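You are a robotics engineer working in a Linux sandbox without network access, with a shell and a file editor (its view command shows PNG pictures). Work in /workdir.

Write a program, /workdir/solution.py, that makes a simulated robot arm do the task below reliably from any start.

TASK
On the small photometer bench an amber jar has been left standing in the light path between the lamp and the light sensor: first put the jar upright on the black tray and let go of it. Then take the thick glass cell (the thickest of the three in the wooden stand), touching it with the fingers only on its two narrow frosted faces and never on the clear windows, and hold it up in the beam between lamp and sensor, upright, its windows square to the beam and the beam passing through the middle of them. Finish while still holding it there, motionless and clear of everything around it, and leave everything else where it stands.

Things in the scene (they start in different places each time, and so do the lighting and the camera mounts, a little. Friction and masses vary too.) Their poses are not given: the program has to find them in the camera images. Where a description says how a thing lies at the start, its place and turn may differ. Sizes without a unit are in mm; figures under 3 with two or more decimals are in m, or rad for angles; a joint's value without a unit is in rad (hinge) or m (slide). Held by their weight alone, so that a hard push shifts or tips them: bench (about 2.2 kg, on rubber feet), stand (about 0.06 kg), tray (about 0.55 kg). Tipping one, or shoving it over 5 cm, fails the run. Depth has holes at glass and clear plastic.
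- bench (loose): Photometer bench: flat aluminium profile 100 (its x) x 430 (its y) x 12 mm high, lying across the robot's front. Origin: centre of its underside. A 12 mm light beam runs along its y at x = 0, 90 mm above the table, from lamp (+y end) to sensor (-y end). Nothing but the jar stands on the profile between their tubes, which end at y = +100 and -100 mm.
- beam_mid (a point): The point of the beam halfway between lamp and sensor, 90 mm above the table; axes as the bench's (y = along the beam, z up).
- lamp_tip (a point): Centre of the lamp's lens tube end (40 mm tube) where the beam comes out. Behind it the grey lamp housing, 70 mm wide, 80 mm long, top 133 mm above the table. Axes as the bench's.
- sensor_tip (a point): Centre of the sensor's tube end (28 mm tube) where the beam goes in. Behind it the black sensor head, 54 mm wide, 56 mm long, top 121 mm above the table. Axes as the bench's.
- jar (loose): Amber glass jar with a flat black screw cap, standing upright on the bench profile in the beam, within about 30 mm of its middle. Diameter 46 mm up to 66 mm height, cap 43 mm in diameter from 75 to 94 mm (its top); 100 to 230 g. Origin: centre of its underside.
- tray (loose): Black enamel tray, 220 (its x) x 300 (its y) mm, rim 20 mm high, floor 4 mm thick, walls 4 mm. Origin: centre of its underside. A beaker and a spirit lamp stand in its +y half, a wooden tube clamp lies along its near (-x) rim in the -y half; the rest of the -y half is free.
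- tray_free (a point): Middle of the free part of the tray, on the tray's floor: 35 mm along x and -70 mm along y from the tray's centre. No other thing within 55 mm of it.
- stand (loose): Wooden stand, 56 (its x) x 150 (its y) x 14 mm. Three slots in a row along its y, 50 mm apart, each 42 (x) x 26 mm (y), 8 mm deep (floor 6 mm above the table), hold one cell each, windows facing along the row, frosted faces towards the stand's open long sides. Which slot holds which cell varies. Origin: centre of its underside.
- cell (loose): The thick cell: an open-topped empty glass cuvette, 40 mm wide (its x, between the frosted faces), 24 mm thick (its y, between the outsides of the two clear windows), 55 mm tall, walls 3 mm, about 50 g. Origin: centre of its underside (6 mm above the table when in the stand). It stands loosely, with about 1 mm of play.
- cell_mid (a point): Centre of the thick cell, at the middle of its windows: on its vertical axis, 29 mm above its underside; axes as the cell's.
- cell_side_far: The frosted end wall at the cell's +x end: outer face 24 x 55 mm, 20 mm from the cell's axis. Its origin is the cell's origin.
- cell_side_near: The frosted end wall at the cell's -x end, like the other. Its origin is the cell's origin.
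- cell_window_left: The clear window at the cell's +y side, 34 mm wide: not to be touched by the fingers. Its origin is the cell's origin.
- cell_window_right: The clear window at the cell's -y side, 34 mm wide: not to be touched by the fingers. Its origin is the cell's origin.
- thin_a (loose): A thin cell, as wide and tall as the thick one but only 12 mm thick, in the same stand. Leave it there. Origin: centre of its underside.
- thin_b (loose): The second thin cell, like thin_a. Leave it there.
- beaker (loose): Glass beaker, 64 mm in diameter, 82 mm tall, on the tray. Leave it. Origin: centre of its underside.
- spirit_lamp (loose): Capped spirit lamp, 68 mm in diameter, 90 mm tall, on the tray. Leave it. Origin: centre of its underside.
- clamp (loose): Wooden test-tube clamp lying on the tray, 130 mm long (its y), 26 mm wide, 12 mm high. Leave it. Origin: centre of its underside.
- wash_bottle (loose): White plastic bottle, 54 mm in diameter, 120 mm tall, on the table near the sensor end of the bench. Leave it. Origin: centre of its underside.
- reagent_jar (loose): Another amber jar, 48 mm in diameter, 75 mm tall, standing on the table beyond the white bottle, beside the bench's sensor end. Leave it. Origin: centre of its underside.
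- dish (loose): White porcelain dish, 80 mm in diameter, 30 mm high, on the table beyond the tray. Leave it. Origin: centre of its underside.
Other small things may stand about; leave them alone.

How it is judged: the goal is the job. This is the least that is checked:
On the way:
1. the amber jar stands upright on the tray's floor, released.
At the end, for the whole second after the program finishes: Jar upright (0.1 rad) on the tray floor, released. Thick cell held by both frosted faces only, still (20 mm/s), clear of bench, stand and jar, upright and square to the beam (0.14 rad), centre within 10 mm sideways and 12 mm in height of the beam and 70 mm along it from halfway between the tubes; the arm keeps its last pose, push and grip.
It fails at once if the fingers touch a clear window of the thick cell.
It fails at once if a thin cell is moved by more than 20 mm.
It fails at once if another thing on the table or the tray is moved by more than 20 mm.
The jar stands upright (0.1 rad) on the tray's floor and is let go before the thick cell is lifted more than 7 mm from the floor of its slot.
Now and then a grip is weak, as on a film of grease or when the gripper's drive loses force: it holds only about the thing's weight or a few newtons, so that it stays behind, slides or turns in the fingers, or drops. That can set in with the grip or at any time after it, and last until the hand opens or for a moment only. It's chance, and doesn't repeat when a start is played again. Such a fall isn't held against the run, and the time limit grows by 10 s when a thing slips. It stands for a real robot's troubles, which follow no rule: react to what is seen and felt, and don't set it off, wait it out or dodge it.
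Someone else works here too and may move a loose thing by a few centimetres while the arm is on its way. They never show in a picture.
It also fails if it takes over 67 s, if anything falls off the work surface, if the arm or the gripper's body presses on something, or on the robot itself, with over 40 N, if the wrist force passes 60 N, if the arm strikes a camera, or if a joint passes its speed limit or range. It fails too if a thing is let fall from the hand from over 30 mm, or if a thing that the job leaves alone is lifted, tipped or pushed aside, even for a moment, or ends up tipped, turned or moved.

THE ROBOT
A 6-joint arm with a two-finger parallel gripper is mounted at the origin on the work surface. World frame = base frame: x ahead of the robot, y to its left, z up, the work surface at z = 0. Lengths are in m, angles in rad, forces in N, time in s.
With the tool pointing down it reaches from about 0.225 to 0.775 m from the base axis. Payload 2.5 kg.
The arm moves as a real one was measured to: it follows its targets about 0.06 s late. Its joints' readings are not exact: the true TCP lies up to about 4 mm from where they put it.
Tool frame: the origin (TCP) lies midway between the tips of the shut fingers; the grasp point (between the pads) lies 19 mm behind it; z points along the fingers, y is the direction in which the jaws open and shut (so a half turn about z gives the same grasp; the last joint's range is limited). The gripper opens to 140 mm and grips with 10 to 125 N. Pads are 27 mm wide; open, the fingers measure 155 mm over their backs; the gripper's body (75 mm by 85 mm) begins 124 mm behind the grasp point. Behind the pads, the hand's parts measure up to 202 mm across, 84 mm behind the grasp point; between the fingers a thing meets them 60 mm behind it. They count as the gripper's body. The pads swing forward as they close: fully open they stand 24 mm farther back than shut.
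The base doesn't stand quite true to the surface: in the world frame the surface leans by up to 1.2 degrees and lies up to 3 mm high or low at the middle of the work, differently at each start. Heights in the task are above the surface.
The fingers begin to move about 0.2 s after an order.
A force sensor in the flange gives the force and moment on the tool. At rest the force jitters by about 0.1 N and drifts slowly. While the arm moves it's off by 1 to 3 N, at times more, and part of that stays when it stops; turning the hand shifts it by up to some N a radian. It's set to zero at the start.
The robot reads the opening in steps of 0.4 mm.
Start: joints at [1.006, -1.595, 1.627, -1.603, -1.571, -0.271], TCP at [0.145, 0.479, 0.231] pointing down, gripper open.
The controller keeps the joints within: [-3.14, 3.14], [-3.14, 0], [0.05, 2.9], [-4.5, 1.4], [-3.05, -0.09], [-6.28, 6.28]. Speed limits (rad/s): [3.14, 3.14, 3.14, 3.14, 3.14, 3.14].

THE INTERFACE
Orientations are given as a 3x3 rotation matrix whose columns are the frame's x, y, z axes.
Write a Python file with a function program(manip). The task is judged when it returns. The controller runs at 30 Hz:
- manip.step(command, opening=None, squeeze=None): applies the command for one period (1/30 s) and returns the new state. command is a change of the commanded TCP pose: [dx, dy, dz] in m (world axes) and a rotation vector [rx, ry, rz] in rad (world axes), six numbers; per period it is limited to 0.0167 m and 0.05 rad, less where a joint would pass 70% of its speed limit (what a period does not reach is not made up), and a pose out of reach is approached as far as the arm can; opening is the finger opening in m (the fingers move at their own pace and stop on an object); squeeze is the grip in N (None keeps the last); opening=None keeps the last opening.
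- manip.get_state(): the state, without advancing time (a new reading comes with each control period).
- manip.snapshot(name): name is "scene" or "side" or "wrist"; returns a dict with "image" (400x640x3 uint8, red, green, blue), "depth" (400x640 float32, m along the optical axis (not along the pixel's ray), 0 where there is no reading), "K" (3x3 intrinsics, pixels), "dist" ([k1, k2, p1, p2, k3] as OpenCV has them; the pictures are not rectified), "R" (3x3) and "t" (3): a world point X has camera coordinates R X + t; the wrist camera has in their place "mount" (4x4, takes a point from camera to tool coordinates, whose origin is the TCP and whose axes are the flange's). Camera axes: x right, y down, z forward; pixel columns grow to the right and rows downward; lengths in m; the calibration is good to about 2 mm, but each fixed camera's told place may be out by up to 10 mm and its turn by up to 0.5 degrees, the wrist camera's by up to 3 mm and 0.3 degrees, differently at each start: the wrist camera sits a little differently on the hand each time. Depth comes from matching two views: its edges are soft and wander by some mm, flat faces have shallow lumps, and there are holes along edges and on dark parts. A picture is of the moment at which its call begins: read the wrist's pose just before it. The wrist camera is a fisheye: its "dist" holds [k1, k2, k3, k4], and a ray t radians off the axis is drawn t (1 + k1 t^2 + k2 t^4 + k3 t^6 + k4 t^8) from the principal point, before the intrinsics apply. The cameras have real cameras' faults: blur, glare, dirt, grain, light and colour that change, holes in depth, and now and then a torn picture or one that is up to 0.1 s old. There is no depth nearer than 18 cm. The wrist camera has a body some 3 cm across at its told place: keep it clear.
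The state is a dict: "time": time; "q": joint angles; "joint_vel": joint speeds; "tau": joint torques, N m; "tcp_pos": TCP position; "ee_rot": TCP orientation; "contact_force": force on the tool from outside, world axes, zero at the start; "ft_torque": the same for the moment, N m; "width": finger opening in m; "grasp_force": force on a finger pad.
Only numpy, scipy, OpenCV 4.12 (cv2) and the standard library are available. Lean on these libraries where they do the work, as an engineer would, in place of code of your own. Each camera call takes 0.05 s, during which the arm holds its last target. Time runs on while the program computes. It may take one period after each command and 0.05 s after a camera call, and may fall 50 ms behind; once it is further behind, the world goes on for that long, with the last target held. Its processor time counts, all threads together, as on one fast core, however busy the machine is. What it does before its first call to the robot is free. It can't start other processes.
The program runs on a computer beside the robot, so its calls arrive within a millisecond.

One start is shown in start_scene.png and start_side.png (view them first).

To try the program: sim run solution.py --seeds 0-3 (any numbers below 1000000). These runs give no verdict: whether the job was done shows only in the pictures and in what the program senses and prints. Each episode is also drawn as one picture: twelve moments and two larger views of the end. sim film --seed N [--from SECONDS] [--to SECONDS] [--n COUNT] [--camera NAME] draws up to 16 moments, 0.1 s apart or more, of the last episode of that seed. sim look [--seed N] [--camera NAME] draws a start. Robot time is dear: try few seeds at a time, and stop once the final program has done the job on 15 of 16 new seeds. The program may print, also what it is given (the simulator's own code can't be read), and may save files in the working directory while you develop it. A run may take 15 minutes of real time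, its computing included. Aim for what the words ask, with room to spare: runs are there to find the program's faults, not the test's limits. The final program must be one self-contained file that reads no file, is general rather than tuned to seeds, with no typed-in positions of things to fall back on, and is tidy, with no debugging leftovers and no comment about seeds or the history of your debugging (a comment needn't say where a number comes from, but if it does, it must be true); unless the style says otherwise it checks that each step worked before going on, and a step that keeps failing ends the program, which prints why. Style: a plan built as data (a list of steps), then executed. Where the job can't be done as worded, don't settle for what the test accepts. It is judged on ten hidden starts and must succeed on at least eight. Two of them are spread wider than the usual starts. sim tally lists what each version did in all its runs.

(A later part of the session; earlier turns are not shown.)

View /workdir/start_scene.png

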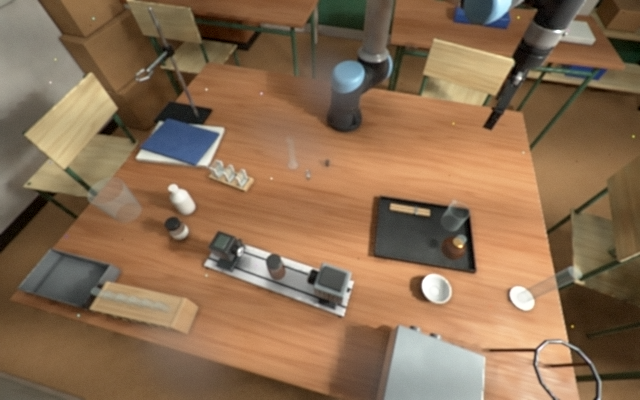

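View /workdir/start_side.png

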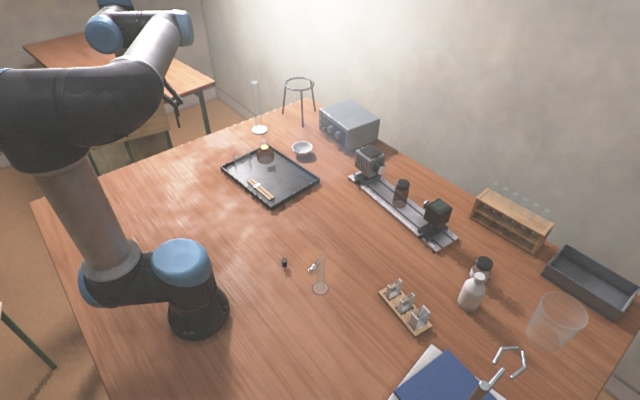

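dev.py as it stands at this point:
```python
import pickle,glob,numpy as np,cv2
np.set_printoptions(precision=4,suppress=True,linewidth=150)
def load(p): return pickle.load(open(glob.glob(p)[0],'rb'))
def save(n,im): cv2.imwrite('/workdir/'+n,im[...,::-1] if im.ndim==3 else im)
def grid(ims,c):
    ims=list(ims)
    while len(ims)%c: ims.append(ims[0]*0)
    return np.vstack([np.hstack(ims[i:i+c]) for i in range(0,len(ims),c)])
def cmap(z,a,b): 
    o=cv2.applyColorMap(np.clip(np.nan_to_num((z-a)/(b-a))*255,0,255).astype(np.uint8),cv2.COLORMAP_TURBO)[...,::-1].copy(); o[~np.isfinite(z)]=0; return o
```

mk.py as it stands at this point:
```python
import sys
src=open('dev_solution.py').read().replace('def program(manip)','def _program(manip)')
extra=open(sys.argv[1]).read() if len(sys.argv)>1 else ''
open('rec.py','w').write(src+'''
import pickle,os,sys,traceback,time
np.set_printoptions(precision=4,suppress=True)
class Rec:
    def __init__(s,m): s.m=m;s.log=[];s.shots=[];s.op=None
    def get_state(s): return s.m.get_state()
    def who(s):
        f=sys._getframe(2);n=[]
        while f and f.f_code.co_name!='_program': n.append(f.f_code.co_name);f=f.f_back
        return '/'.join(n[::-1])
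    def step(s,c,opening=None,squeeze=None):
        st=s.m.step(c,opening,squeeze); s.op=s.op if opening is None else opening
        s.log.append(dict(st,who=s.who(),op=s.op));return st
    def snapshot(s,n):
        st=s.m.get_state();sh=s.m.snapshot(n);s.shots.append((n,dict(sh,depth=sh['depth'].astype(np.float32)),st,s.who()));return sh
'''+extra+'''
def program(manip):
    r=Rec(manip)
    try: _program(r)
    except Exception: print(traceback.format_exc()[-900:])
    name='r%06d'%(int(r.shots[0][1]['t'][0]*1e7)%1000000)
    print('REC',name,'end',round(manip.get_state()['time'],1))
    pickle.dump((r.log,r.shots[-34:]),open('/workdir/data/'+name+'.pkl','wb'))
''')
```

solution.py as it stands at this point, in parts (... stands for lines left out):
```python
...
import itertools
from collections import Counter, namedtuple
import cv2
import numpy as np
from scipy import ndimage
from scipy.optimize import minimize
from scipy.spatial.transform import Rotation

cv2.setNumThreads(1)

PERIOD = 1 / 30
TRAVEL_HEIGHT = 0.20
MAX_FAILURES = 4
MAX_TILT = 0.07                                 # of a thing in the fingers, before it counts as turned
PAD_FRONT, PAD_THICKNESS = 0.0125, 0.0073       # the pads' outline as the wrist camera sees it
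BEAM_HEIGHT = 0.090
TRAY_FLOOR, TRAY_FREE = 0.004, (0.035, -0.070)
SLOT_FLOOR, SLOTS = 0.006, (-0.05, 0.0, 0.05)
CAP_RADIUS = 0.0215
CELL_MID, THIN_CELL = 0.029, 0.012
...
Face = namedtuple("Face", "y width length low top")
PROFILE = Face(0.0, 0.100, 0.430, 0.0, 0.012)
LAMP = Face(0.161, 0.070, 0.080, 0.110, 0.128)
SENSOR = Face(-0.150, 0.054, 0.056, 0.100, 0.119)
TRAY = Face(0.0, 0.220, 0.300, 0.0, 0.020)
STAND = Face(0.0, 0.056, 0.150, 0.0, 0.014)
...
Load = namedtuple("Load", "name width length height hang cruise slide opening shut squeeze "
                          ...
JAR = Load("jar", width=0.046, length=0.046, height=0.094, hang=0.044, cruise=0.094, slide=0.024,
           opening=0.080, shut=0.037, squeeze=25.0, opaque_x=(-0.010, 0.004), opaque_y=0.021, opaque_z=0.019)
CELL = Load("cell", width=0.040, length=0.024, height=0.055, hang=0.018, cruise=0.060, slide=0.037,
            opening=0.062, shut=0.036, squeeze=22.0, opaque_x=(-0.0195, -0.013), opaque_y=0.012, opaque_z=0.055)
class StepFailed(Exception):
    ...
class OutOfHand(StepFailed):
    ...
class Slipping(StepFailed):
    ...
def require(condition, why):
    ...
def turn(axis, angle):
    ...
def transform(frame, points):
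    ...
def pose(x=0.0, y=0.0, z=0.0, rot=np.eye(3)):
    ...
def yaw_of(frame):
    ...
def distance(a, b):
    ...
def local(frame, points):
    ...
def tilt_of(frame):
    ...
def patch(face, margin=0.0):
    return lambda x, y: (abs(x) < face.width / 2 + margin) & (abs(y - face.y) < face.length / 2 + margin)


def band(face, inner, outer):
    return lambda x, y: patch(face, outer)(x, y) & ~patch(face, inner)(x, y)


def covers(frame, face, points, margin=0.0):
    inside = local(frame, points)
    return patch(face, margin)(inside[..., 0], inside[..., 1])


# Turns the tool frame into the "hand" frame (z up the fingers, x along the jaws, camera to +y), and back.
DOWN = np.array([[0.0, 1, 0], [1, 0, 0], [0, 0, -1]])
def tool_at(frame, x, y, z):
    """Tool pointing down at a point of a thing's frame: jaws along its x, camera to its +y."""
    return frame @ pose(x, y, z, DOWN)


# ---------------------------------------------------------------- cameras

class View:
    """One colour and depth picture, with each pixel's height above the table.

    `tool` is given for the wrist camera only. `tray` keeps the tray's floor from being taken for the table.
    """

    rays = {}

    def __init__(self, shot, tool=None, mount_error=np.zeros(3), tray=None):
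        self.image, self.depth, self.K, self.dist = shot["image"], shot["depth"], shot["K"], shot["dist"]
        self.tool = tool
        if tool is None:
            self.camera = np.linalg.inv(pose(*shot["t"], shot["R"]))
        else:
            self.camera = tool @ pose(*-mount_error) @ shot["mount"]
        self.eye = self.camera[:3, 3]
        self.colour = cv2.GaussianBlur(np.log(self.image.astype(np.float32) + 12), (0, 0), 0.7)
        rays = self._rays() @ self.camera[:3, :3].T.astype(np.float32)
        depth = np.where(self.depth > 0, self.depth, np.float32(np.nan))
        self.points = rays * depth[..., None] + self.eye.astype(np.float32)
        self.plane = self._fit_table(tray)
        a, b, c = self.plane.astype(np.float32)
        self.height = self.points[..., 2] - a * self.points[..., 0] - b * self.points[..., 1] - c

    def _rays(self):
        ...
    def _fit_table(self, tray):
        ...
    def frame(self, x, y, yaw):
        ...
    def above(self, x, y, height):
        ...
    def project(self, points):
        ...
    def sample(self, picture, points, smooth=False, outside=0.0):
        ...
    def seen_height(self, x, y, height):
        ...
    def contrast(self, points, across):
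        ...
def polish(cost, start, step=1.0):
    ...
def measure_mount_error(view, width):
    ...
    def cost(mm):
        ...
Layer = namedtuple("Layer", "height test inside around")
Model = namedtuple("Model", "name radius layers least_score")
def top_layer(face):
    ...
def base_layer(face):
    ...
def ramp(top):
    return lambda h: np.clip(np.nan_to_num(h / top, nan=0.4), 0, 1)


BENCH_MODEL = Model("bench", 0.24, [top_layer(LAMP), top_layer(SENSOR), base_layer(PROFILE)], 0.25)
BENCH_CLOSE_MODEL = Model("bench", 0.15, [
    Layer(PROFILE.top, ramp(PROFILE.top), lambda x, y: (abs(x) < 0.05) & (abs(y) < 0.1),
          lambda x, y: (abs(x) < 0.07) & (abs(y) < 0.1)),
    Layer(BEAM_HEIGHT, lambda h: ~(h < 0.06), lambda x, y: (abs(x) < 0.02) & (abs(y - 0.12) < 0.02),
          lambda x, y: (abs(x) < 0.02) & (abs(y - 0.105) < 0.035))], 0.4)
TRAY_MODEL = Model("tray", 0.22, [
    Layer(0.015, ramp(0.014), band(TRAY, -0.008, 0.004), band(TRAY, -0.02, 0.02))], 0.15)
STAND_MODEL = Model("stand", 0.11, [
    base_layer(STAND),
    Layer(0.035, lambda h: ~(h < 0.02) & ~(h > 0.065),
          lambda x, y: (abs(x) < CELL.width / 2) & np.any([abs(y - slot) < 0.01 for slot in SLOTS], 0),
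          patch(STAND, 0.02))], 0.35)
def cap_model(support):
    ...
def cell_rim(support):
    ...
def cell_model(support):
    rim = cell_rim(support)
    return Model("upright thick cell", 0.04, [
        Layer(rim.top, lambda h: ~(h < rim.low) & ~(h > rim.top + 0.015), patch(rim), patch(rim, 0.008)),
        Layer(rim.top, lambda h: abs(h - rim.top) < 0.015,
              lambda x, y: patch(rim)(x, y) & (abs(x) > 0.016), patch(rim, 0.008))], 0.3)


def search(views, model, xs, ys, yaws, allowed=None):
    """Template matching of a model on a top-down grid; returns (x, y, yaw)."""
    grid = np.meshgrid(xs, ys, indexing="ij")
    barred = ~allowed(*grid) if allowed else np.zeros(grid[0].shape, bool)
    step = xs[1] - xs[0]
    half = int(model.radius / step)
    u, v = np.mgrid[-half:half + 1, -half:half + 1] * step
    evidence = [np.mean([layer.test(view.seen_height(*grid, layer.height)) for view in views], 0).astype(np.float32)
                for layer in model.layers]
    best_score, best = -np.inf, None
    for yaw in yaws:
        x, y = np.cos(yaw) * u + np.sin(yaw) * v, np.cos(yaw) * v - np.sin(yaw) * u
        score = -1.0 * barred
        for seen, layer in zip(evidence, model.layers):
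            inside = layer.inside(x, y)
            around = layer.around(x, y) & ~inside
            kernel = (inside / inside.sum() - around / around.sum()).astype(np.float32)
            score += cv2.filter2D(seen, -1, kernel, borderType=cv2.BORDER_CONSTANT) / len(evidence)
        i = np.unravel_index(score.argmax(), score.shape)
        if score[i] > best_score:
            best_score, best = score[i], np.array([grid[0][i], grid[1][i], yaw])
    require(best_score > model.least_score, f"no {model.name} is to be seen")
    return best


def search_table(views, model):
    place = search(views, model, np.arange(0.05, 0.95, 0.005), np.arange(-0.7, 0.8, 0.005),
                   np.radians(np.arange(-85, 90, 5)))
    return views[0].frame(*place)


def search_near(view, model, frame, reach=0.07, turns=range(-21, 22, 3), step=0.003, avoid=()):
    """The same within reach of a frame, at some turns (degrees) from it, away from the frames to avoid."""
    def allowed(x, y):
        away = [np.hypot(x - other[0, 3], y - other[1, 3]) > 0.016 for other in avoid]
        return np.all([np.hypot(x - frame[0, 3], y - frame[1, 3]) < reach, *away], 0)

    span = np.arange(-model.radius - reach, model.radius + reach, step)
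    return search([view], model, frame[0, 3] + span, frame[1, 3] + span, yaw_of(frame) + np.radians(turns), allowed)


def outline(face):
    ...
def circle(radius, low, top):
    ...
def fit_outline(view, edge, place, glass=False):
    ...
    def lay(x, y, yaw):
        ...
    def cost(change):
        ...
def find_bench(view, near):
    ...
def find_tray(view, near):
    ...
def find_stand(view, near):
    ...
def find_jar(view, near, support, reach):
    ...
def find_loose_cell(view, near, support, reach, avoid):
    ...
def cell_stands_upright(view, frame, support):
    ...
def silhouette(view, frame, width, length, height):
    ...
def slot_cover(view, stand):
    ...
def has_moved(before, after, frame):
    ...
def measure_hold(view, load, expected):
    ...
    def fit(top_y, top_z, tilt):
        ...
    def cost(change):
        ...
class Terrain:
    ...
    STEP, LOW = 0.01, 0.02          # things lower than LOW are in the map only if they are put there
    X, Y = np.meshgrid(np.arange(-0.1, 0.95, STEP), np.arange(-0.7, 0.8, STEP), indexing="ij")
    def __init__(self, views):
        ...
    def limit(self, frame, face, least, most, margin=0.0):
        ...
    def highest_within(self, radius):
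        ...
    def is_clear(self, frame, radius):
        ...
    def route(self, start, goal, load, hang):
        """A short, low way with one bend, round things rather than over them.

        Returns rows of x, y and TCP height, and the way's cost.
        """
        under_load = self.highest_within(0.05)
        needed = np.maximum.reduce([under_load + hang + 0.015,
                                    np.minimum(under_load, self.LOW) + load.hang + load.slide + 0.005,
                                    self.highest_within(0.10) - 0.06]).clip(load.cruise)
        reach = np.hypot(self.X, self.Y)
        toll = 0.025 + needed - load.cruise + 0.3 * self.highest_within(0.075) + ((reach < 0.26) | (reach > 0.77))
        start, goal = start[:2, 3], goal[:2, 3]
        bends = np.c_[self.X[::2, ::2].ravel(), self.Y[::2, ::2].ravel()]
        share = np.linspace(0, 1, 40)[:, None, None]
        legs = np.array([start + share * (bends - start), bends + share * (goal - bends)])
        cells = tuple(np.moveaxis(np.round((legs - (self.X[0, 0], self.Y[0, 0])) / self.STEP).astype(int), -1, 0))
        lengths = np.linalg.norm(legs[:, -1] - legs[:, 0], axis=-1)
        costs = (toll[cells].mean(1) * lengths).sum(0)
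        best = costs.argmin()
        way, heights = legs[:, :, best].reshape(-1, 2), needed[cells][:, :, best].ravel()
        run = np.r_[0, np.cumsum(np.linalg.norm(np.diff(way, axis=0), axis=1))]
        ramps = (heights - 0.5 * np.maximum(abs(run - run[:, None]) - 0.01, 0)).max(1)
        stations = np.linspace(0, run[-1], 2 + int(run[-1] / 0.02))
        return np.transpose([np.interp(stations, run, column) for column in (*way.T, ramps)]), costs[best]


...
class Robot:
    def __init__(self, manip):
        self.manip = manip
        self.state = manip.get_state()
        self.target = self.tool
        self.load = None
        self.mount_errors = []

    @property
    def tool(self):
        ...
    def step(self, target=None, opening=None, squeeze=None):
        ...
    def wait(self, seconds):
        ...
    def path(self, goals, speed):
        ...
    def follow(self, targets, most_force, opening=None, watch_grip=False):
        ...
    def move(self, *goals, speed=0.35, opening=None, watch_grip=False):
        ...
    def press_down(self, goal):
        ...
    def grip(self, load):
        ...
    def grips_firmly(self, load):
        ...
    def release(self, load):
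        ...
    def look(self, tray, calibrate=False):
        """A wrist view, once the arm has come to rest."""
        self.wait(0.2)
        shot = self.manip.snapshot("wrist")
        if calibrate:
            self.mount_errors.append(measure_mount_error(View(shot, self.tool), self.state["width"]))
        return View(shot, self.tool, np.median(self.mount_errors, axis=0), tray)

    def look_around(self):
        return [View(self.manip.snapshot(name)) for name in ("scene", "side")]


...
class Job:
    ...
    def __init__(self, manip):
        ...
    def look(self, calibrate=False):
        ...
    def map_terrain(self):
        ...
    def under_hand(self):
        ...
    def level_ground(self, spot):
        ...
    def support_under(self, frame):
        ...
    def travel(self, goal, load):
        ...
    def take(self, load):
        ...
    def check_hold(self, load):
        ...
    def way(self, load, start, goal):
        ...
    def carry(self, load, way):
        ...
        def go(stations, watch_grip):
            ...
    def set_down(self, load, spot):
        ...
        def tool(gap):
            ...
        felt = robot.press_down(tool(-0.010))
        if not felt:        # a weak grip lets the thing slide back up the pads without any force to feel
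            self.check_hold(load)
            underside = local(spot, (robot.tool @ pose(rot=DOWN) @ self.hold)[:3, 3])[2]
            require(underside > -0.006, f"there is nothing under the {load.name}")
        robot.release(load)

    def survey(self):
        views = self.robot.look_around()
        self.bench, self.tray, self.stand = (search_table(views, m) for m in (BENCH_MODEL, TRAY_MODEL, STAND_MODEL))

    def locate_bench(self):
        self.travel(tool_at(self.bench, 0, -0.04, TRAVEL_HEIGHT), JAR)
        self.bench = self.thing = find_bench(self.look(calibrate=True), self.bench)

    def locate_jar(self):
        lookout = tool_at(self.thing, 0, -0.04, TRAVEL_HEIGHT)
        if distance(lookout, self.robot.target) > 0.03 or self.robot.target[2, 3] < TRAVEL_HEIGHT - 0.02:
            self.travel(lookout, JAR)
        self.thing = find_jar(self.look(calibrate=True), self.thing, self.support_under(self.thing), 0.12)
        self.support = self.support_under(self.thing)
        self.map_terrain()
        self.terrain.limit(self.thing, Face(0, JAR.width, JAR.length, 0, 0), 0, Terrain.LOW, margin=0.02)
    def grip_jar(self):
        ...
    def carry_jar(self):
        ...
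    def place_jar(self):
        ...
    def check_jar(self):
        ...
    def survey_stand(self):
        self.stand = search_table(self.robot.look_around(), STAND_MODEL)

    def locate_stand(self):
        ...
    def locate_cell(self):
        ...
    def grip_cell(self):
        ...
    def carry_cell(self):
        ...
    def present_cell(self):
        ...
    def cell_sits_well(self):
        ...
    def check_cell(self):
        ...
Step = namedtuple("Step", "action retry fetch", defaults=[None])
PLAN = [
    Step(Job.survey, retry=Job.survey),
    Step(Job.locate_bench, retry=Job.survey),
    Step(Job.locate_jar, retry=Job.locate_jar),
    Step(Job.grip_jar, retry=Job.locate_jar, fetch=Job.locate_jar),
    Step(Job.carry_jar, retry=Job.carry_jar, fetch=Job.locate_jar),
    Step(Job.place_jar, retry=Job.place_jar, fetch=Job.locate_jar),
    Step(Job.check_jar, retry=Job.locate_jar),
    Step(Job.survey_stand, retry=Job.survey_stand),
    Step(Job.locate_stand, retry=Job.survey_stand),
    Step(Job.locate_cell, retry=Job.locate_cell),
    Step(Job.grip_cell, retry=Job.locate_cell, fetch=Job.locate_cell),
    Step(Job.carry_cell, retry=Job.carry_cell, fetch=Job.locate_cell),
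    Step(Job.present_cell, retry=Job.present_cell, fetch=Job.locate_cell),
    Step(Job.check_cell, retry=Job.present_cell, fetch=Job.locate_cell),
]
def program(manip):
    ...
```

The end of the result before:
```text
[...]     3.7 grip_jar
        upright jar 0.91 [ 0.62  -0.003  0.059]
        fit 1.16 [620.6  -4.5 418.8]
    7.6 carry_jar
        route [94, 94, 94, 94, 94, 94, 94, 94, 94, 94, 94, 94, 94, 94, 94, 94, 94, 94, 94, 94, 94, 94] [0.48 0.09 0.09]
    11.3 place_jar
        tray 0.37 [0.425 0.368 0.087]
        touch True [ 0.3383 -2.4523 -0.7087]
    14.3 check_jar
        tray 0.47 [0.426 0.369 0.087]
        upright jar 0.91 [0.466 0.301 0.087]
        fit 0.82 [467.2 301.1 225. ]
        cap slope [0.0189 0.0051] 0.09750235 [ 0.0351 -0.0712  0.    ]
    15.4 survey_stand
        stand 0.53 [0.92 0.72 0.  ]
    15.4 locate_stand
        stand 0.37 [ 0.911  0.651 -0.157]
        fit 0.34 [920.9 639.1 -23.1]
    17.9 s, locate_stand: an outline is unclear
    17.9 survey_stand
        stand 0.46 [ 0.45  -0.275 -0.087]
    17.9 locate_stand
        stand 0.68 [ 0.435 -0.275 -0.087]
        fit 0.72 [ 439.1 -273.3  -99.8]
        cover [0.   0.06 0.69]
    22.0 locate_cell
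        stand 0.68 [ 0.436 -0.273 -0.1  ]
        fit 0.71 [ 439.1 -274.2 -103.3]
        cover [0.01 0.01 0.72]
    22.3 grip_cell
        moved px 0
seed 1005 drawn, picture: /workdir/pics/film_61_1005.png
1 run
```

```bash
cd /workdir; cat > probe2.py <<'E'
import pickle
def program(manip):
    d=[manip.snapshot(n) for n in ['scene','side']]
    n='s%06d'%(int(d[0]['t'][0]*1e7)%1000000); pickle.dump(d,open('/workdir/data/%s.pkl'%n,'wb')); print(n)
E
sim run probe2.py --seeds 1005,100-118 | grep -A3 "seed 1005:"; cat > v12.py <<'E'
from dev import *; import dev_solution as S,re,sys,io,contextlib
sets=[(f[5:12],load(f)) for f in sorted(glob.glob('data/s[0-9]*'))]
sets+=[('st%d'%i,[d['scene'][0],d['side'][0]]) for i,d in enumerate(pickle.load(open('data/starts.pkl','rb')))]
for f in sorted(glob.glob('data/r[0-9]*')):
    sh=load(f)[1]; i=[i for i,s in enumerate(sh) if s[0]=='scene' and 'survey' in s[3]]
    if i: sets.append((f[5:12]+sh[i[-1]][3][6:9],[sh[i[-1]][1],sh[i[-1]+1][1]]))
def run(a):
    n,d=a; vs=[S.View(x) for x in d]; out=n
    for m in (S.BENCH_MODEL,S.TRAY_MODEL,S.STAND_MODEL):
        m=m._replace(least_score=-9);b=io.StringIO()
        with contextlib.redirect_stdout(b):
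            A=(vs,m,np.arange(.05,.95,.005),np.arange(-.7,.8,.005),np.radians(np.arange(-85,90,5)))
            ok=lambda x,y:(np.hypot(x,y)>.2)&(np.hypot(x,y)<.8)
            p=S.search(*A,ok); S.search(*A,lambda x,y:ok(x,y)&(np.hypot(x-p[0],y-p[1])>.13))
        out+=' |'+' '.join(' '.join(l.split()[1:]) for l in b.getvalue().splitlines()).ljust(56)
    return out
if __name__=='__main__':
    import multiprocessing as mp
    for o in mp.Pool(4).imap(run,sets): print(o)
E
OMP_NUM_THREADS=1 OPENBLAS_NUM_THREADS=1 python3 v12.py
```

```text
seed 1005: ran (1.4 s)
  peaks (forces smoothed over 0.04 s; joint_speed as a share of its limit): {'wrist_N': 0.02, 'joint_speed': 0.0}
  printed:
    s332279
s006605 |0.64 [ 0.565 0.095 -0.087] 0.3 [ 0.42 0.23 -1.396]       |0.26 [0.335 0.275 0. ] 0.19 [0.16 0.13 0. ]              |0.6 [ 0.455 -0.26 -0.175] 0.45 [ 0.4 0.385 -0.524]      
s033273 |0.58 [ 0.575 -0.005 0.087] 0.26 [ 0.705 -0.065 -0.96 ]   |0.25 [0.315 0.3 0.087] 0.17 [ 0.3 -0.55 0. ]             |0.66 [ 0.505 -0.35 0.087] 0.42 [ 0.38 0.405 -0.611]     
s155879 |0.65 [ 0.63 0.155 -0.087] 0.29 [ 0.755 0.06 -1.222]      |0.24 [0.35 0.315 0. ] 0.18 [ 0.295 -0.55 0. ]            |0.64 [ 0.52 -0.28 0.175] 0.39 [ 0.625 -0.395 -1.047]    
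s233744 |0.56 [ 0.615 0.02 -0.175] 0.23 [ 0.72 -0.07 -1.134]      |0.32 [ 0.36 0.355 -0.087] 0.17 [ 0.295 -0.55 0. ]        |0.64 [ 0.465 -0.3 -0.175] 0.43 [ 0.435 0.47 -0.611]     
s244620 |0.51 [ 0.675 0.03 -0.175] 0.25 [ 0.78 -0.05 -1.134]      |0.28 [0.395 0.265 0. ] 0.18 [ 0.285 -0.55 0. ]           |0.63 [ 0.495 -0.385 -0.349] 0.4 [ 0.31 -0.11 -0.785]    
s294801 |0.52 [ 0.645 0.115 -0.087] 0.22 [ 0.755 0.04 -1.047]     |0.31 [0.35 0.26 0. ] 0.17 [ 0.25 -0.58 -1.484]           |0.66 [ 0.44 -0.2 -0.087] 0.41 [ 0.42 0.385 -0.611]      
s332279 |0.53 [ 0.625 -0.045 0. ] 0.24 [0.775 0.1 1.484]          |0.26 [0.43 0.36 0.087] 0.18 [ 0.29 -0.55 0. ]            |0.47 [ 0.45 -0.275 -0.087] 0.4 [ 0.345 -0.68 -1.484]    
s513982 |0.56 [0.64 0.055 0. ] 0.24 [ 0.48 0.2 -1.484]            |0.31 [0.4 0.335 0. ] 0.18 [ 0.29 -0.55 0. ]              |0.63 [ 0.54 -0.23 0.349] 0.42 [ 0.465 0.43 -0.611]      
s546738 |0.59 [ 0.575 -0.065 0.175] 0.25 [ 0.725 -0.135 -1.047]   |0.32 [ 0.49 0.41 -0.087] 0.16 [ 0.285 -0.55 0. ]         |0.65 [ 0.46 -0.305 0. ] 0.42 [ 0.32 -0.11 -0.785]       
s554797 |0.54 [ 0.61 -0.11 0.087] 0.23 [ 0.435 0.045 -1.484]      |0.28 [ 0.42 0.315 -0.087] 0.18 [ 0.29 -0.55 0. ]         |0.68 [ 0.455 -0.185 0.087] 0.42 [ 0.49 0.415 -0.524]    
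s556963 |0.51 [0.555 0.075 0.087] 0.25 [ 0.685 0.025 -0.873]      |0.24 [0.33 0.315 0. ] 0.17 [ 0.28 -0.55 0. ]             |0.45 [ 0.345 -0.315 0.087] 0.39 [ 0.34 -0.675 -1.484]   
s589147 |0.57 [ 0.56 -0.09 0.087] 0.25 [ 0.705 -0.165 -1.047]     |0.34 [ 0.39 0.31 -0.087] 0.18 [ 0.255 -0.575 -1.484]     |0.68 [ 0.33 -0.325 -0.524] 0.42 [ 0.46 0.42 -0.349]     
s687622 |0.64 [ 0.58 0. -0.087] 0.28 [ 0.7 -0.07 -1.047]          |0.26 [0.32 0.31 0. ] 0.19 [ 0.29 -0.55 0. ]              |0.61 [ 0.405 -0.26 -0.175] 0.42 [ 0.395 0.405 -0.698]   
s720516 |0.62 [0.605 0.02 0. ] 0.27 [ 0.445 0.165 -1.484]         |0.35 [ 0.41 0.28 -0.087] 0.18 [ 0.245 -0.57 -1.396]      |0.67 [ 0.37 -0.24 -0.262] 0.45 [ 0.48 0.4 -0.524]       
s767501 |0.48 [ 0.63 -0.02 -0.087] 0.22 [ 0.455 -0.155 1.484]     |0.26 [0.43 0.35 0. ] 0.17 [ 0.28 -0.55 0. ]              |0.6 [ 0.455 -0.2 0.087] 0.39 [ 0.49 0.47 -0.436]        
s808611 |0.65 [0.6 0.025 0. ] 0.3 [ 0.43 0.175 -1.484]            |0.36 [0.375 0.295 0. ] 0.18 [ 0.29 -0.55 0. ]            |0.66 [ 0.41 -0.32 -0.087] 0.45 [ 0.445 0.415 -0.611]    
s820631 |0.5 [0.59 0.09 0.175] 0.22 [ 0.71 0.03 -0.873]           |0.18 [0.375 0.305 0.087] 0.15 [ 0.285 -0.55 0. ]         |0.58 [ 0.355 -0.26 0.087] 0.38 [ 0.375 -0.675 -1.484]   
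s891767 |0.53 [0.655 0.045 0. ] 0.26 [ 0.495 0.175 -1.396]        |0.33 [0.425 0.27 0.087] 0.17 [ 0.285 -0.55 0. ]          |0.66 [ 0.5 -0.16 0. ] 0.43 [ 0.48 0.39 -0.524]          
s940579 |0.48 [ 0.66 -0.01 -0.087] 0.22 [ 0.505 0.14 -1.484]      |0.24 [0.475 0.29 0. ] 0.18 [ 0.28 -0.55 0. ]             |0.65 [ 0.53 -0.145 -0.175] 0.4 [ 0.31 -0.105 -0.785]    
s957468 |0.67 [0.705 0.005 0. ] 0.24 [ 0.56 -0.11 1.309]          |0.24 [ 0.43 0.41 -0.087] 0.19 [ 0.295 -0.55 0. ]         |0.66 [ 0.5 -0.39 -0.175] 0.42 [ 0.5 0.515 -0.611]       
st0 |0.59 [ 0.545 -0.07 -0.175] 0.24 [ 0.39 -0.135 0.96 ]     |0.37 [0.385 0.42 0. ] 0.18 [ 0.28 -0.55 0. ]             |0.68 [ 0.39 -0.19 0. ] 0.42 [ 0.455 0.535 -0.524]       
st1 |0.58 [0.58 0.135 0.175] 0.27 [ 0.715 0.08 -0.873]        |0.37 [0.315 0.375 0. ] 0.18 [ 0.29 -0.55 0. ]            |0.66 [ 0.43 -0.285 -0.349] 0.43 [ 0.375 0.48 -0.524]    
st2 |0.64 [ 0.66 0.04 -0.175] 0.29 [ 0.77 -0.03 -1.047]       |0.31 [0.335 0.29 0.087] 0.21 [0.16 0.135 0. ]            |0.64 [ 0.465 -0.295 -0.698] 0.43 [ 0.635 -0.385 -0.873] 
st3 |0.54 [0.58 0.05 0. ] 0.23 [ 0.705 -0.015 -0.96 ]         |0.38 [0.325 0.335 0. ] 0.18 [ 0.29 -0.55 0. ]            |0.68 [ 0.465 -0.32 0.087] 0.41 [ 0.385 0.44 -0.524]     
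st4 |0.66 [ 0.635 -0.035 -0.175] 0.27 [ 0.755 -0.13 -1.222]   |0.4 [0.38 0.31 0. ] 0.17 [ 0.245 -0.57 -1.396]           |0.64 [ 0.39 -0.225 -0.436] 0.42 [ 0.445 0.425 -0.524]   
st5 |0.62 [ 0.63 0.15 -0.087] 0.26 [ 0.745 0.075 -1.047]      |0.35 [0.4 0.235 0.087] 0.17 [ 0.285 -0.55 0. ]           |0.64 [ 0.485 -0.135 0.262] 0.43 [ 0.455 0.34 -0.611]    
st6 |0.58 [0.595 0.06 0. ] 0.26 [ 0.705 -0.01 -0.96 ]         |0.4 [0.405 0.43 0. ] 0.16 [ 0.295 -0.55 0. ]             |0.66 [ 0.405 -0.3 0.087] 0.42 [0.33 0.535 0.873]        
st7 |0.62 [ 0.62 0.02 -0.087] 0.26 [ 0.475 0.165 -1.484]      |0.38 [0.435 0.225 0. ] 0.19 [ 0.29 -0.55 0. ]            |0.71 [ 0.47 -0.21 0.087] 0.42 [ 0.495 0.325 -0.611]     
r007717/lo |0.5 [ 0.63 -0.095 0. ] 0.22 [ 0.74 -0.17 -1.047]         |0.21 [0.465 0.275 0. ] 0.16 [ 0.29 -0.55 0. ]            |0.57 [ 0.4 -0.265 -0.175] 0.4 [ 0.34 -0.675 -1.484]     
r021130/lo |0.62 [ 0.625 -0.14 -0.087] 0.27 [ 0.47 -0.25 1.309]      |0.33 [0.33 0.38 0. ] 0.18 [ 0.29 -0.55 0. ]              |0.66 [ 0.39 -0.18 0.087] 0.48 [ 0.625 -0.445 -0.873]    
r170986/lo |0.53 [ 0.615 0.115 -0.175] 0.24 [ 0.48 0.255 -1.484]     |0.38 [0.425 0.36 0. ] 0.16 [ 0.285 -0.55 0. ]            |0.63 [ 0.395 -0.29 -0.087] 0.42 [ 0.49 0.465 -0.524]    
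r367559/lo |0.67 [ 0.535 -0.07 0. ] 0.26 [ 0.665 -0.145 -1.047]      |0.33 [0.33 0.315 0. ] 0.17 [0.16 0.13 0. ]               |0.59 [ 0.385 -0.32 -0.524] 0.49 [ 0.61 -0.4 -0.611]     
r368327/lo |0.58 [ 0.59 0.07 -0.175] 0.26 [ 0.455 0.205 -1.484]      |0.32 [0.4 0.335 0. ] 0.16 [ 0.295 -0.55 0. ]             |0.65 [ 0.35 -0.295 -0.087] 0.44 [ 0.47 0.46 -0.611]     
r410337_st |0.51 [ 0.575 -0.19 0.087] 0.24 [ 0.465 -0.26 1.047]      |0.23 [ 0.395 0.395 -0.087] 0.16 [ 0.3 -0.55 0. ]         |0.5 [ 0.42 -0.245 0.436] 0.38 [ 0.475 0.505 -0.698]     
r410474/lo |0.58 [ 0.62 -0.025 0. ] 0.25 [ 0.455 0.13 -1.484]        |0.33 [ 0.375 0.29 -0.087] 0.17 [0.16 0.135 0. ]          |0.71 [ 0.38 -0.23 0.087] 0.44 [ 0.445 0.395 -0.524]     
r501594/lo |0.52 [ 0.555 -0.08 0. ] 0.23 [ 0.395 0.055 -1.396]       |0.29 [0.385 0.375 0.087] 0.18 [ 0.285 -0.55 0. ]         |0.64 [ 0.415 -0.235 0.087] 0.38 [ 0.545 -0.41 -0.524]   
r514306_st |0.54 [ 0.56 -0.02 0.087] 0.26 [ 0.695 -0.09 -0.96 ]      |0.28 [0.36 0.455 0.087] 0.18 [ 0.285 -0.55 0. ]          |0.66 [ 0.415 -0.2 -0.175] 0.41 [ 0.415 0.58 -0.349]     
r532703/lo |0.63 [0.64 0.075 0.175] 0.29 [ 0.455 0.205 -1.396]       |0.28 [0.39 0.31 0.087] 0.17 [ 0.285 -0.55 0. ]           |0.56 [ 0.56 -0.165 0.262] 0.43 [ 0.63 -0.41 -0.785]     
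r620654/lo |0.67 [ 0.63 -0.015 -0.087] 0.31 [ 0.475 -0.14 1.396]     |0.3 [ 0.365 0.425 -0.087] 0.19 [ 0.285 -0.55 0. ]        |0.64 [ 0.51 -0.32 -0.262] 0.42 [0.29 0.52 1.047]        
r710808/lo |0.54 [ 0.66 -0.03 0. ] 0.23 [ 0.79 -0.105 -1.047]        |0.32 [0.33 0.305 0. ] 0.18 [0.16 0.135 0. ]              |0.64 [ 0.46 -0.225 -0.349] 0.41 [ 0.31 -0.115 -0.785]   
r726010/lo |0.65 [0.695 0.065 0. ] 0.23 [ 0.535 0.2 -1.396]          |0.34 [0.345 0.415 0. ] 0.17 [ 0.25 -0.57 -1.484]         |0.67 [ 0.52 -0.23 0.262] 0.44 [0.27 0.505 0.96 ]        
r733729/lo |0.59 [0.665 0.07 0.087] 0.27 [ 0.795 0.005 -0.96 ]       |0.34 [ 0.345 0.385 -0.087] 0.17 [ 0.29 -0.55 0. ]        |0.69 [ 0.435 -0.19 0. ] 0.41 [ 0.32 -0.105 -0.785]      
r795113_st |0.62 [ 0.645 0.13 -0.175] 0.26 [ 0.515 0.285 -1.484]     |0.31 [0.44 0.4 0. ] 0.18 [ 0.295 -0.55 0. ]              |0.63 [ 0.48 -0.245 -0.175] 0.41 [0.375 0.5 0.96 ]       
r824394_st |0.67 [ 0.68 -0.095 0.087] 0.29 [ 0.545 -0.22 1.396]      |0.37 [0.455 0.355 0. ] 0.2 [0.16 0.445 0. ]              |0.68 [ 0.5 -0.21 0.436] 0.4 [ 0.34 -0.675 -1.484]       
r864797/lo |0.66 [ 0.62 -0.065 -0.087] 0.27 [ 0.46 -0.185 1.396]     |0.39 [0.385 0.41 0. ] 0.18 [ 0.29 -0.55 0. ]             |0.71 [ 0.425 -0.215 0.175] 0.42 [0.315 0.505 0.873]     
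r875942/lo |0.5 [ 0.57 0.045 -0.175] 0.23 [ 0.675 -0.035 -1.047]     |0.24 [ 0.33 0.345 -0.087] 0.15 [ 0.28 -0.55 0. ]         |0.65 [ 0.435 -0.34 -0.524] 0.39 [ 0.405 0.465 -0.524]   
r903063/lo |0.45 [ 0.65 0.08 -0.087] 0.23 [ 0.75 -0.005 -1.047]      |0.3 [0.375 0.225 0. ] 0.21 [0.16 0.13 0. ]               |0.61 [ 0.41 -0.125 -0.262] 0.44 [ 0.44 0.335 -0.611]    
r921601/lo |0.56 [ 0.655 -0.045 0.087] 0.26 [ 0.79 -0.125 -1.047]    |0.37 [0.4 0.385 0. ] 0.18 [ 0.285 -0.55 0. ]             |0.63 [ 0.375 -0.215 -0.349] 0.43 [ 0.47 0.495 -0.524]
```

```bash
cd /workdir; cat > v13.py <<'E'
from dev import *; import solution as S
ims=[]
X,Y=np.meshgrid(np.arange(.15,.8,.0025),np.arange(-.6,.6,.0025),indexing='ij')
for n in ['s332279','s556963','s820631']:
    for x in load('data/%s.pkl'%n):
        v=S.View(x); ims+=[v.sample(v.image,v.above(X,Y,.014),True),cmap(v.seen_height(X,Y,.014),-.01,.04)]
save('a.png',grid(ims,4))
E
python3 v13.py
```

View /workdir/a.png

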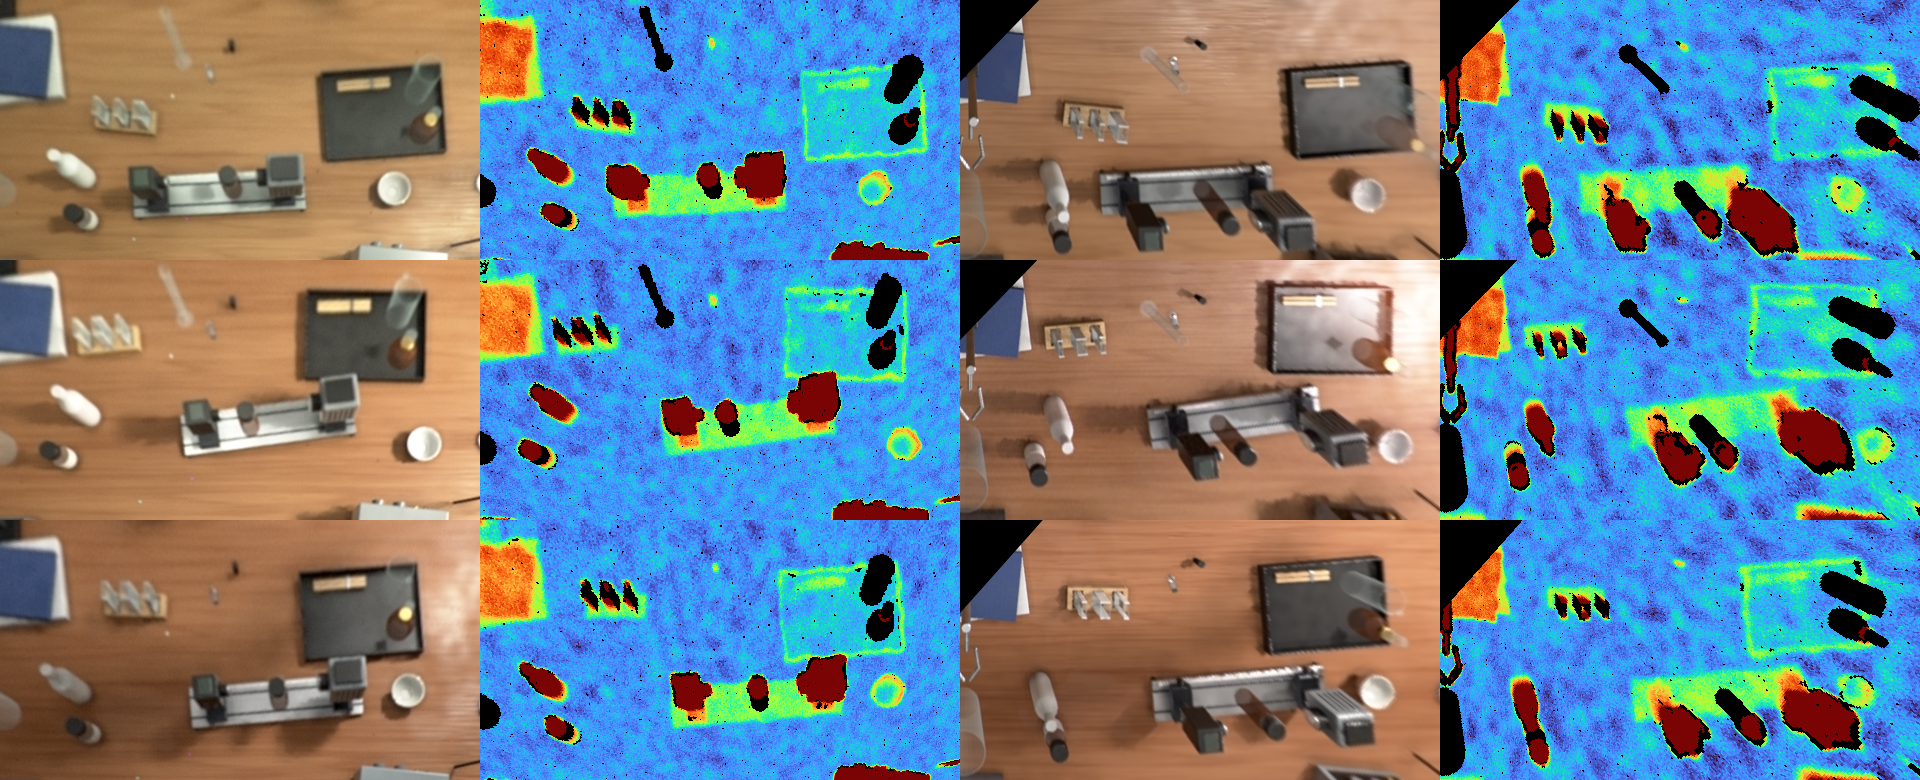

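```bash
cd /workdir; python3 - <<'E'
s=open('dev_solution.py').read()
def rep(a,b):
    global s
    assert s.count(a)==1,(s.count(a),a); s=s.replace(a,b)
def cut(a,b,new):
    global s
    i=s.index(a);j=s.index(b,i); s=s[:i]+new+s[j:]
rep("TRAVEL_HEIGHT = 0.20\n","TRAVEL_HEIGHT = 0.20\nREACH = (0.25, 0.78)\n")
rep("def __init__(self, shot, tool=None, mount_error=np.zeros(3), tray=None):","def __init__(self, shot, tool=None, error=np.zeros(3), tray=None):")
rep("`tool` is given for the wrist camera only. `tray` keeps the tray's floor from being taken for the table.","`tool` is given for the wrist camera only, `error` is that of the camera's told place, and `tray` keeps\n    the tray's floor from being taken for the table.")
rep('self.camera = np.linalg.inv(pose(*shot["t"], shot["R"]))','self.camera = pose(*-error) @ np.linalg.inv(pose(*shot["t"], shot["R"]))')
rep("tool @ pose(*-mount_error)","tool @ pose(*-error)")
rep('''def covers(frame''','''def in_reach(x, y):
    return (np.hypot(x, y) > REACH[0]) & (np.hypot(x, y) < REACH[1])


def covers(frame''')
rep('''        reach = np.hypot(self.X, self.Y)
''','')
rep("+ ((reach < 0.26) | (reach > 0.77))","+ ~in_reach(self.X, self.Y)")
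rep('''    return lambda h: np.clip(np.nan_to_num(h / top, nan=0.4), 0, 1)''','''    """Rises from 0 on the table to 1 at `top`, is 0 again on anything much higher, and undecided in holes."""
    return lambda h: np.nan_to_num(np.interp(h, [0, top, top + 0.01, top + 0.015], [0, 1, 1, 0]), nan=0.4)''')
cut("def search(views","    step = xs",'''def search(views, model, xs, ys, yaws, allowed):
    """Template matching of a model, on a top-down grid, with what all the views agree on; returns (x, y, yaw)."""
    grid = np.meshgrid(xs, ys, indexing="ij")
    barred = ~allowed(*grid)
''')
rep("evidence = [np.mean(","evidence = [np.min(")
cut("def search_table","def search_near",'''def search_table(views, model, taken=()):
    """The frame of the best match within the arm's reach, outside the (frame, face) pairs that are taken."""
    def allowed(x, y):
        spots = np.dstack([x, y, 0 * x])
        return np.all([in_reach(x, y), *(~covers(frame, face, spots) for frame, face in taken)], 0)

    place = search(views, model, np.arange(0.05, 0.95, 0.005), np.arange(-0.7, 0.8, 0.005),
                   np.radians(np.arange(-85, 90, 5)), allowed)
    return views[0].frame(*place)


''')
rep('"""The same within reach of a frame, at some turns (degrees) from it, away from the frames to avoid."""','"""The best match close to a frame, at some turns (degrees) from it, away from the frames to avoid."""')
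rep("        self.mount_errors = []\n","        self.mount_errors = []\n        self.camera_errors = {\"scene\": np.zeros(3), \"side\": np.zeros(3)}\n")
rep('''        return [View(self.manip.snapshot(name)) for name in ("scene", "side")]''','''        return [View(self.manip.snapshot(name), error=error) for name, error in self.camera_errors.items()]''')
rep('''        shot = self.manip.snapshot("wrist")
''','''        if not np.allclose(self.tool, self.target, atol=0.005):
            self.target = self.tool         # the controller does not make up what it could not reach
            raise StepFailed("the arm has not got to where it was sent")
        shot = self.manip.snapshot("wrist")
''')
cut("    def survey(self)","    def locate_bench",'''    def survey(self):
        """The rough layout, after shifting the two fixed cameras to agree on where the bench is."""
        views = self.robot.look_around()
        self.bench = search_table(views, BENCH_MODEL)
        seen = [search_near(view, BENCH_MODEL, self.bench, 0.03, turns=range(-4, 5, 2))[:2] for view in views]
        for error, place in zip(self.robot.camera_errors.values(), seen):
            error[:2] += place - np.mean(seen, axis=0)
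        self.tray = search_table(self.robot.look_around(), TRAY_MODEL, [(self.bench, PROFILE)])
        self.survey_stand()

''')
rep("search_table(self.robot.look_around(), STAND_MODEL)","search_table(self.robot.look_around(), STAND_MODEL, [(self.bench, PROFILE), (self.tray, TRAY)])")
open('dev_solution.py','w').write(s)
open('solution.py','w').write(''.join(l for l in s.splitlines(True) if '#DEV' not in l))
v=open('v12.py').read()
i=v.index('def run');j=v.index("if __name__")
v=v[:i]+'''def run(a):
    n,d=a
    class M:
        def get_state(s): return dict(tcp_pos=np.zeros(3),ee_rot=np.eye(3))
        def snapshot(s,k): return d[k=='side']
    j=S.Job(M());b=io.StringIO()
    with contextlib.redirect_stdout(b):
        try:
          j.survey(); vs=j.robot.look_around(); big=S.Face(0,.25,.25,0,0);T=[(j.bench,S.PROFILE)]
          for m,f,t in((S.BENCH_MODEL,j.bench,[]),(S.TRAY_MODEL,j.tray,T),(S.STAND_MODEL,j.stand,T+[(j.tray,S.TRAY)])): S.search_table(vs,m._replace(least_score=-9),t+[(f,big)])
        except S.StepFailed as e: return n+str(e)+b.getvalue()
    sc=[l.split()[1] for l in b.getvalue().splitlines()]
    return '%s bench %s/%s (%s %s) tray %s/%s stand %s/%s  %s %s %s'%(n,sc[0],sc[5],sc[1],sc[2],sc[3],sc[6],sc[4],sc[7],j.robot.camera_errors['side'][:2]*2000,j.tray[:2,3],j.stand[:2,3])
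'''+v[j:]
open('v12.py','w').write(v)
E
OMP_NUM_THREADS=1 OPENBLAS_NUM_THREADS=1 python3 v12.py
```

```text
s006605 bench 0.72/0.29 (0.74 0.71) tray 0.24/0.14 stand 0.82/0.42  [ 3. -6.] [0.34 0.27] [ 0.455 -0.26 ]
s033273 bench 0.63/0.31 (0.71 0.71) tray 0.17/0.15 stand 0.75/0.42  [ -6. -18.] [0.315 0.295] [ 0.505 -0.345]
s155879 bench 0.73/0.32 (0.77 0.69) tray 0.16/0.12 stand 0.81/0.43  [  6. -12.] [0.36 0.31] [ 0.52  -0.275]
s233744 bench 0.57/0.29 (0.74 0.75) tray 0.21/0.15 stand 0.82/0.46  [-12. -15.] [0.355 0.35 ] [ 0.465 -0.3  ]
s244620 bench 0.53/0.26 (0.72 0.69) tray 0.28/0.12 stand 0.76/0.48  [-21.  -9.] [0.395 0.26 ] [ 0.5  -0.38]
s294801 bench 0.54/0.27 (0.71 0.68) tray 0.22/0.13 stand 0.8/0.45  [-15. -24.] [0.35 0.25] [ 0.44 -0.2 ]
s332279no tray is to be seen    bench 0.56 [ 0.625 -0.045  0.087]
    bench 0.79 [ 0.637 -0.051  0.052]
    bench 0.73 [ 0.616 -0.039  0.052]
    tray 0.14 [0.425 0.365 0.087]

s513982 bench 0.54/0.29 (0.78 0.71) tray 0.24/0.14 stand 0.71/0.48  [-12. -27.] [0.4   0.325] [ 0.54 -0.23]
s546738 bench 0.64/0.3 (0.74 0.74) tray 0.17/0.1 stand 0.77/0.44  [ -9. -18.] [0.49  0.405] [ 0.46  -0.305]
s554797 bench 0.57/0.29 (0.75 0.71) tray 0.18/0.14 stand 0.74/0.44  [ -9. -24.] [0.42 0.31] [ 0.45  -0.185]
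s556963 bench 0.51/0.3 (0.79 0.71) tray 0.25/0.11 stand 0.82/0.43  [-24.   9.] [0.33 0.32] [ 0.345 -0.32 ]
s589147 bench 0.61/0.3 (0.77 0.72) tray 0.16/0.14 stand 0.8/0.45  [-18.  -9.] [0.39 0.31] [ 0.335 -0.32 ]
s687622 bench 0.71/0.31 (0.78 0.71) tray 0.23/0.14 stand 0.82/0.44  [  0. -12.] [0.325 0.305] [ 0.405 -0.26 ]
s720516 bench 0.64/0.3 (0.76 0.69) tray 0.17/0.12 stand 0.78/0.41  [-15.  -9.] [0.415 0.275] [ 0.37 -0.24]
s767501 bench 0.49/0.31 (0.7 0.72) tray 0.25/0.14 stand 0.84/0.42  [-27.  -6.] [0.43  0.345] [ 0.455 -0.2  ]
s808611 bench 0.7/0.3 (0.76 0.7) tray 0.26/0.12 stand 0.82/0.43  [-6. -9.] [0.375 0.29 ] [ 0.41 -0.32]
s820631 bench 0.44/0.28 (0.76 0.69) tray 0.16/0.12 stand 0.79/0.43  [-27.  -3.] [0.37  0.305] [ 0.355 -0.26 ]
s891767 bench 0.53/0.29 (0.77 0.74) tray 0.16/0.13 stand 0.8/0.44  [-18. -18.] [0.42 0.27] [ 0.495 -0.165]
s940579 bench 0.5/0.31 (0.77 0.67) tray 0.21/0.13 stand 0.81/0.47  [-21. -18.] [0.47 0.29] [ 0.53  -0.145]
s957468no tray is to be seen    bench 0.67 [0.705 0.005 0.   ]
    bench 0.78 [ 0.708  0.011 -0.   ]
    bench 0.69 [ 0.702 -0.001 -0.   ]
    tray 0.15 [ 0.43   0.405 -0.087]

st0 bench 0.64/0.3 (0.78 0.75) tray 0.26/0.11 stand 0.79/0.43  [-18.  -9.] [0.385 0.42 ] [ 0.39 -0.19]
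st1 bench 0.6/0.3 (0.76 0.7) tray 0.19/0.14 stand 0.82/0.47  [-12. -15.] [0.315 0.37 ] [ 0.43  -0.285]
st2 bench 0.69/0.29 (0.79 0.7) tray 0.19/0.17 stand 0.79/0.51  [-6. -9.] [0.335 0.29 ] [ 0.465 -0.295]
st3 bench 0.54/0.29 (0.78 0.68) tray 0.2/0.13 stand 0.79/0.46  [-18. -15.] [0.325 0.33 ] [ 0.465 -0.315]
st4 bench 0.71/0.3 (0.79 0.75) tray 0.29/0.14 stand 0.78/0.38  [-9. -9.] [0.38  0.305] [ 0.39  -0.225]
st5 bench 0.65/0.29 (0.78 0.7) tray 0.23/0.15 stand 0.82/0.42  [-15.  -3.] [0.395 0.235] [ 0.485 -0.135]
st6 bench 0.59/0.3 (0.77 0.67) tray 0.17/0.14 stand 0.83/0.42  [-18.  -9.] [0.405 0.425] [ 0.405 -0.295]
st7 bench 0.63/0.27 (0.7 0.71) tray 0.27/0.15 stand 0.79/0.39  [-12.  -6.] [0.435 0.22 ] [ 0.47 -0.21]
r007717/lo bench 0.51/0.29 (0.76 0.74) tray 0.19/0.15 stand 0.8/0.41  [-30.  -3.] [0.46  0.275] [ 0.39 -0.27]
r021130/lo bench 0.62/0.26 (0.69 0.72) tray 0.21/0.14 stand 0.8/0.55  [-6. -3.] [0.33 0.38] [ 0.39 -0.18]
r170986/lo bench 0.55/0.3 (0.77 0.69) tray 0.19/0.1 stand 0.79/0.46  [-21. -15.] [0.42  0.355] [ 0.4   -0.285]
r367559/lo bench 0.67/0.23 (0.63 0.75) tray 0.27/0.14 stand 0.72/0.51  [-6. -3.] [0.33  0.315] [ 0.385 -0.325]
r368327/lo bench 0.65/0.31 (0.76 0.73) tray 0.24/0.14 stand 0.83/0.42  [-12. -18.] [0.4   0.325] [ 0.35  -0.295]
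r410337_st bench 0.52/0.28 (0.74 0.73) tray 0.17/0.14 stand 0.77/0.4  [ -6. -27.] [0.395 0.385] [ 0.425 -0.245]
r410474/lo bench 0.59/0.28 (0.77 0.72) tray 0.24/0.12 stand 0.8/0.54  [-15. -15.] [0.375 0.285] [ 0.385 -0.23 ]
r501594/lo bench 0.53/0.3 (0.77 0.74) tray 0.19/0.15 stand 0.8/0.43  [-24.  -6.] [0.38 0.37] [ 0.41  -0.235]
r514306_st bench 0.57/0.31 (0.77 0.77) tray 0.24/0.16 stand 0.86/0.47  [-12. -15.] [0.36 0.45] [ 0.415 -0.2  ]
r532703/lo bench 0.64/0.3 (0.76 0.7) tray 0.23/0.14 stand 0.79/0.48  [-15.   6.] [0.39 0.31] [ 0.555 -0.17 ]
r620654/lo bench 0.74/0.3 (0.78 0.71) tray 0.21/0.14 stand 0.8/0.43  [-6.  0.] [0.36  0.425] [ 0.51 -0.32]
r710808/lo bench 0.49/0.23 (0.66 0.68) tray 0.15/0.15 stand 0.79/0.47  [-15. -12.] [0.33  0.305] [ 0.46  -0.225]
r726010/lo bench 0.68/0.3 (0.79 0.7) tray 0.21/0.13 stand 0.84/0.44  [ -9. -15.] [0.345 0.41 ] [ 0.52 -0.23]
r733729/lo bench 0.63/0.28 (0.75 0.72) tray 0.21/0.18 stand 0.83/0.43  [-12. -12.] [0.345 0.38 ] [ 0.435 -0.19 ]
r795113_st bench 0.68/0.32 (0.78 0.7) tray 0.22/0.13 stand 0.84/0.43  [ -6. -18.] [0.44  0.395] [ 0.475 -0.25 ]
r824394_st bench 0.7/0.32 (0.79 0.72) tray 0.23/0.13 stand 0.8/0.46  [-12.   0.] [0.45  0.355] [ 0.5  -0.21]
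r864797/lo bench 0.73/0.32 (0.78 0.71) tray 0.31/0.16 stand 0.85/0.46  [-9. -9.] [0.385 0.405] [ 0.425 -0.215]
r875942/lo bench 0.51/0.3 (0.76 0.69) tray 0.24/0.13 stand 0.8/0.45  [-21. -15.] [0.33 0.34] [ 0.445 -0.33 ]
r903063/lo bench 0.44/0.32 (0.78 0.69) tray 0.18/0.11 stand 0.8/0.41  [-27. -18.] [0.375 0.22 ] [ 0.415 -0.12 ]
r921601/lo bench 0.59/0.31 (0.78 0.71) tray 0.22/0.15 stand 0.8/0.42  [-12. -15.] [0.4   0.375] [ 0.375 -0.22 ]
```

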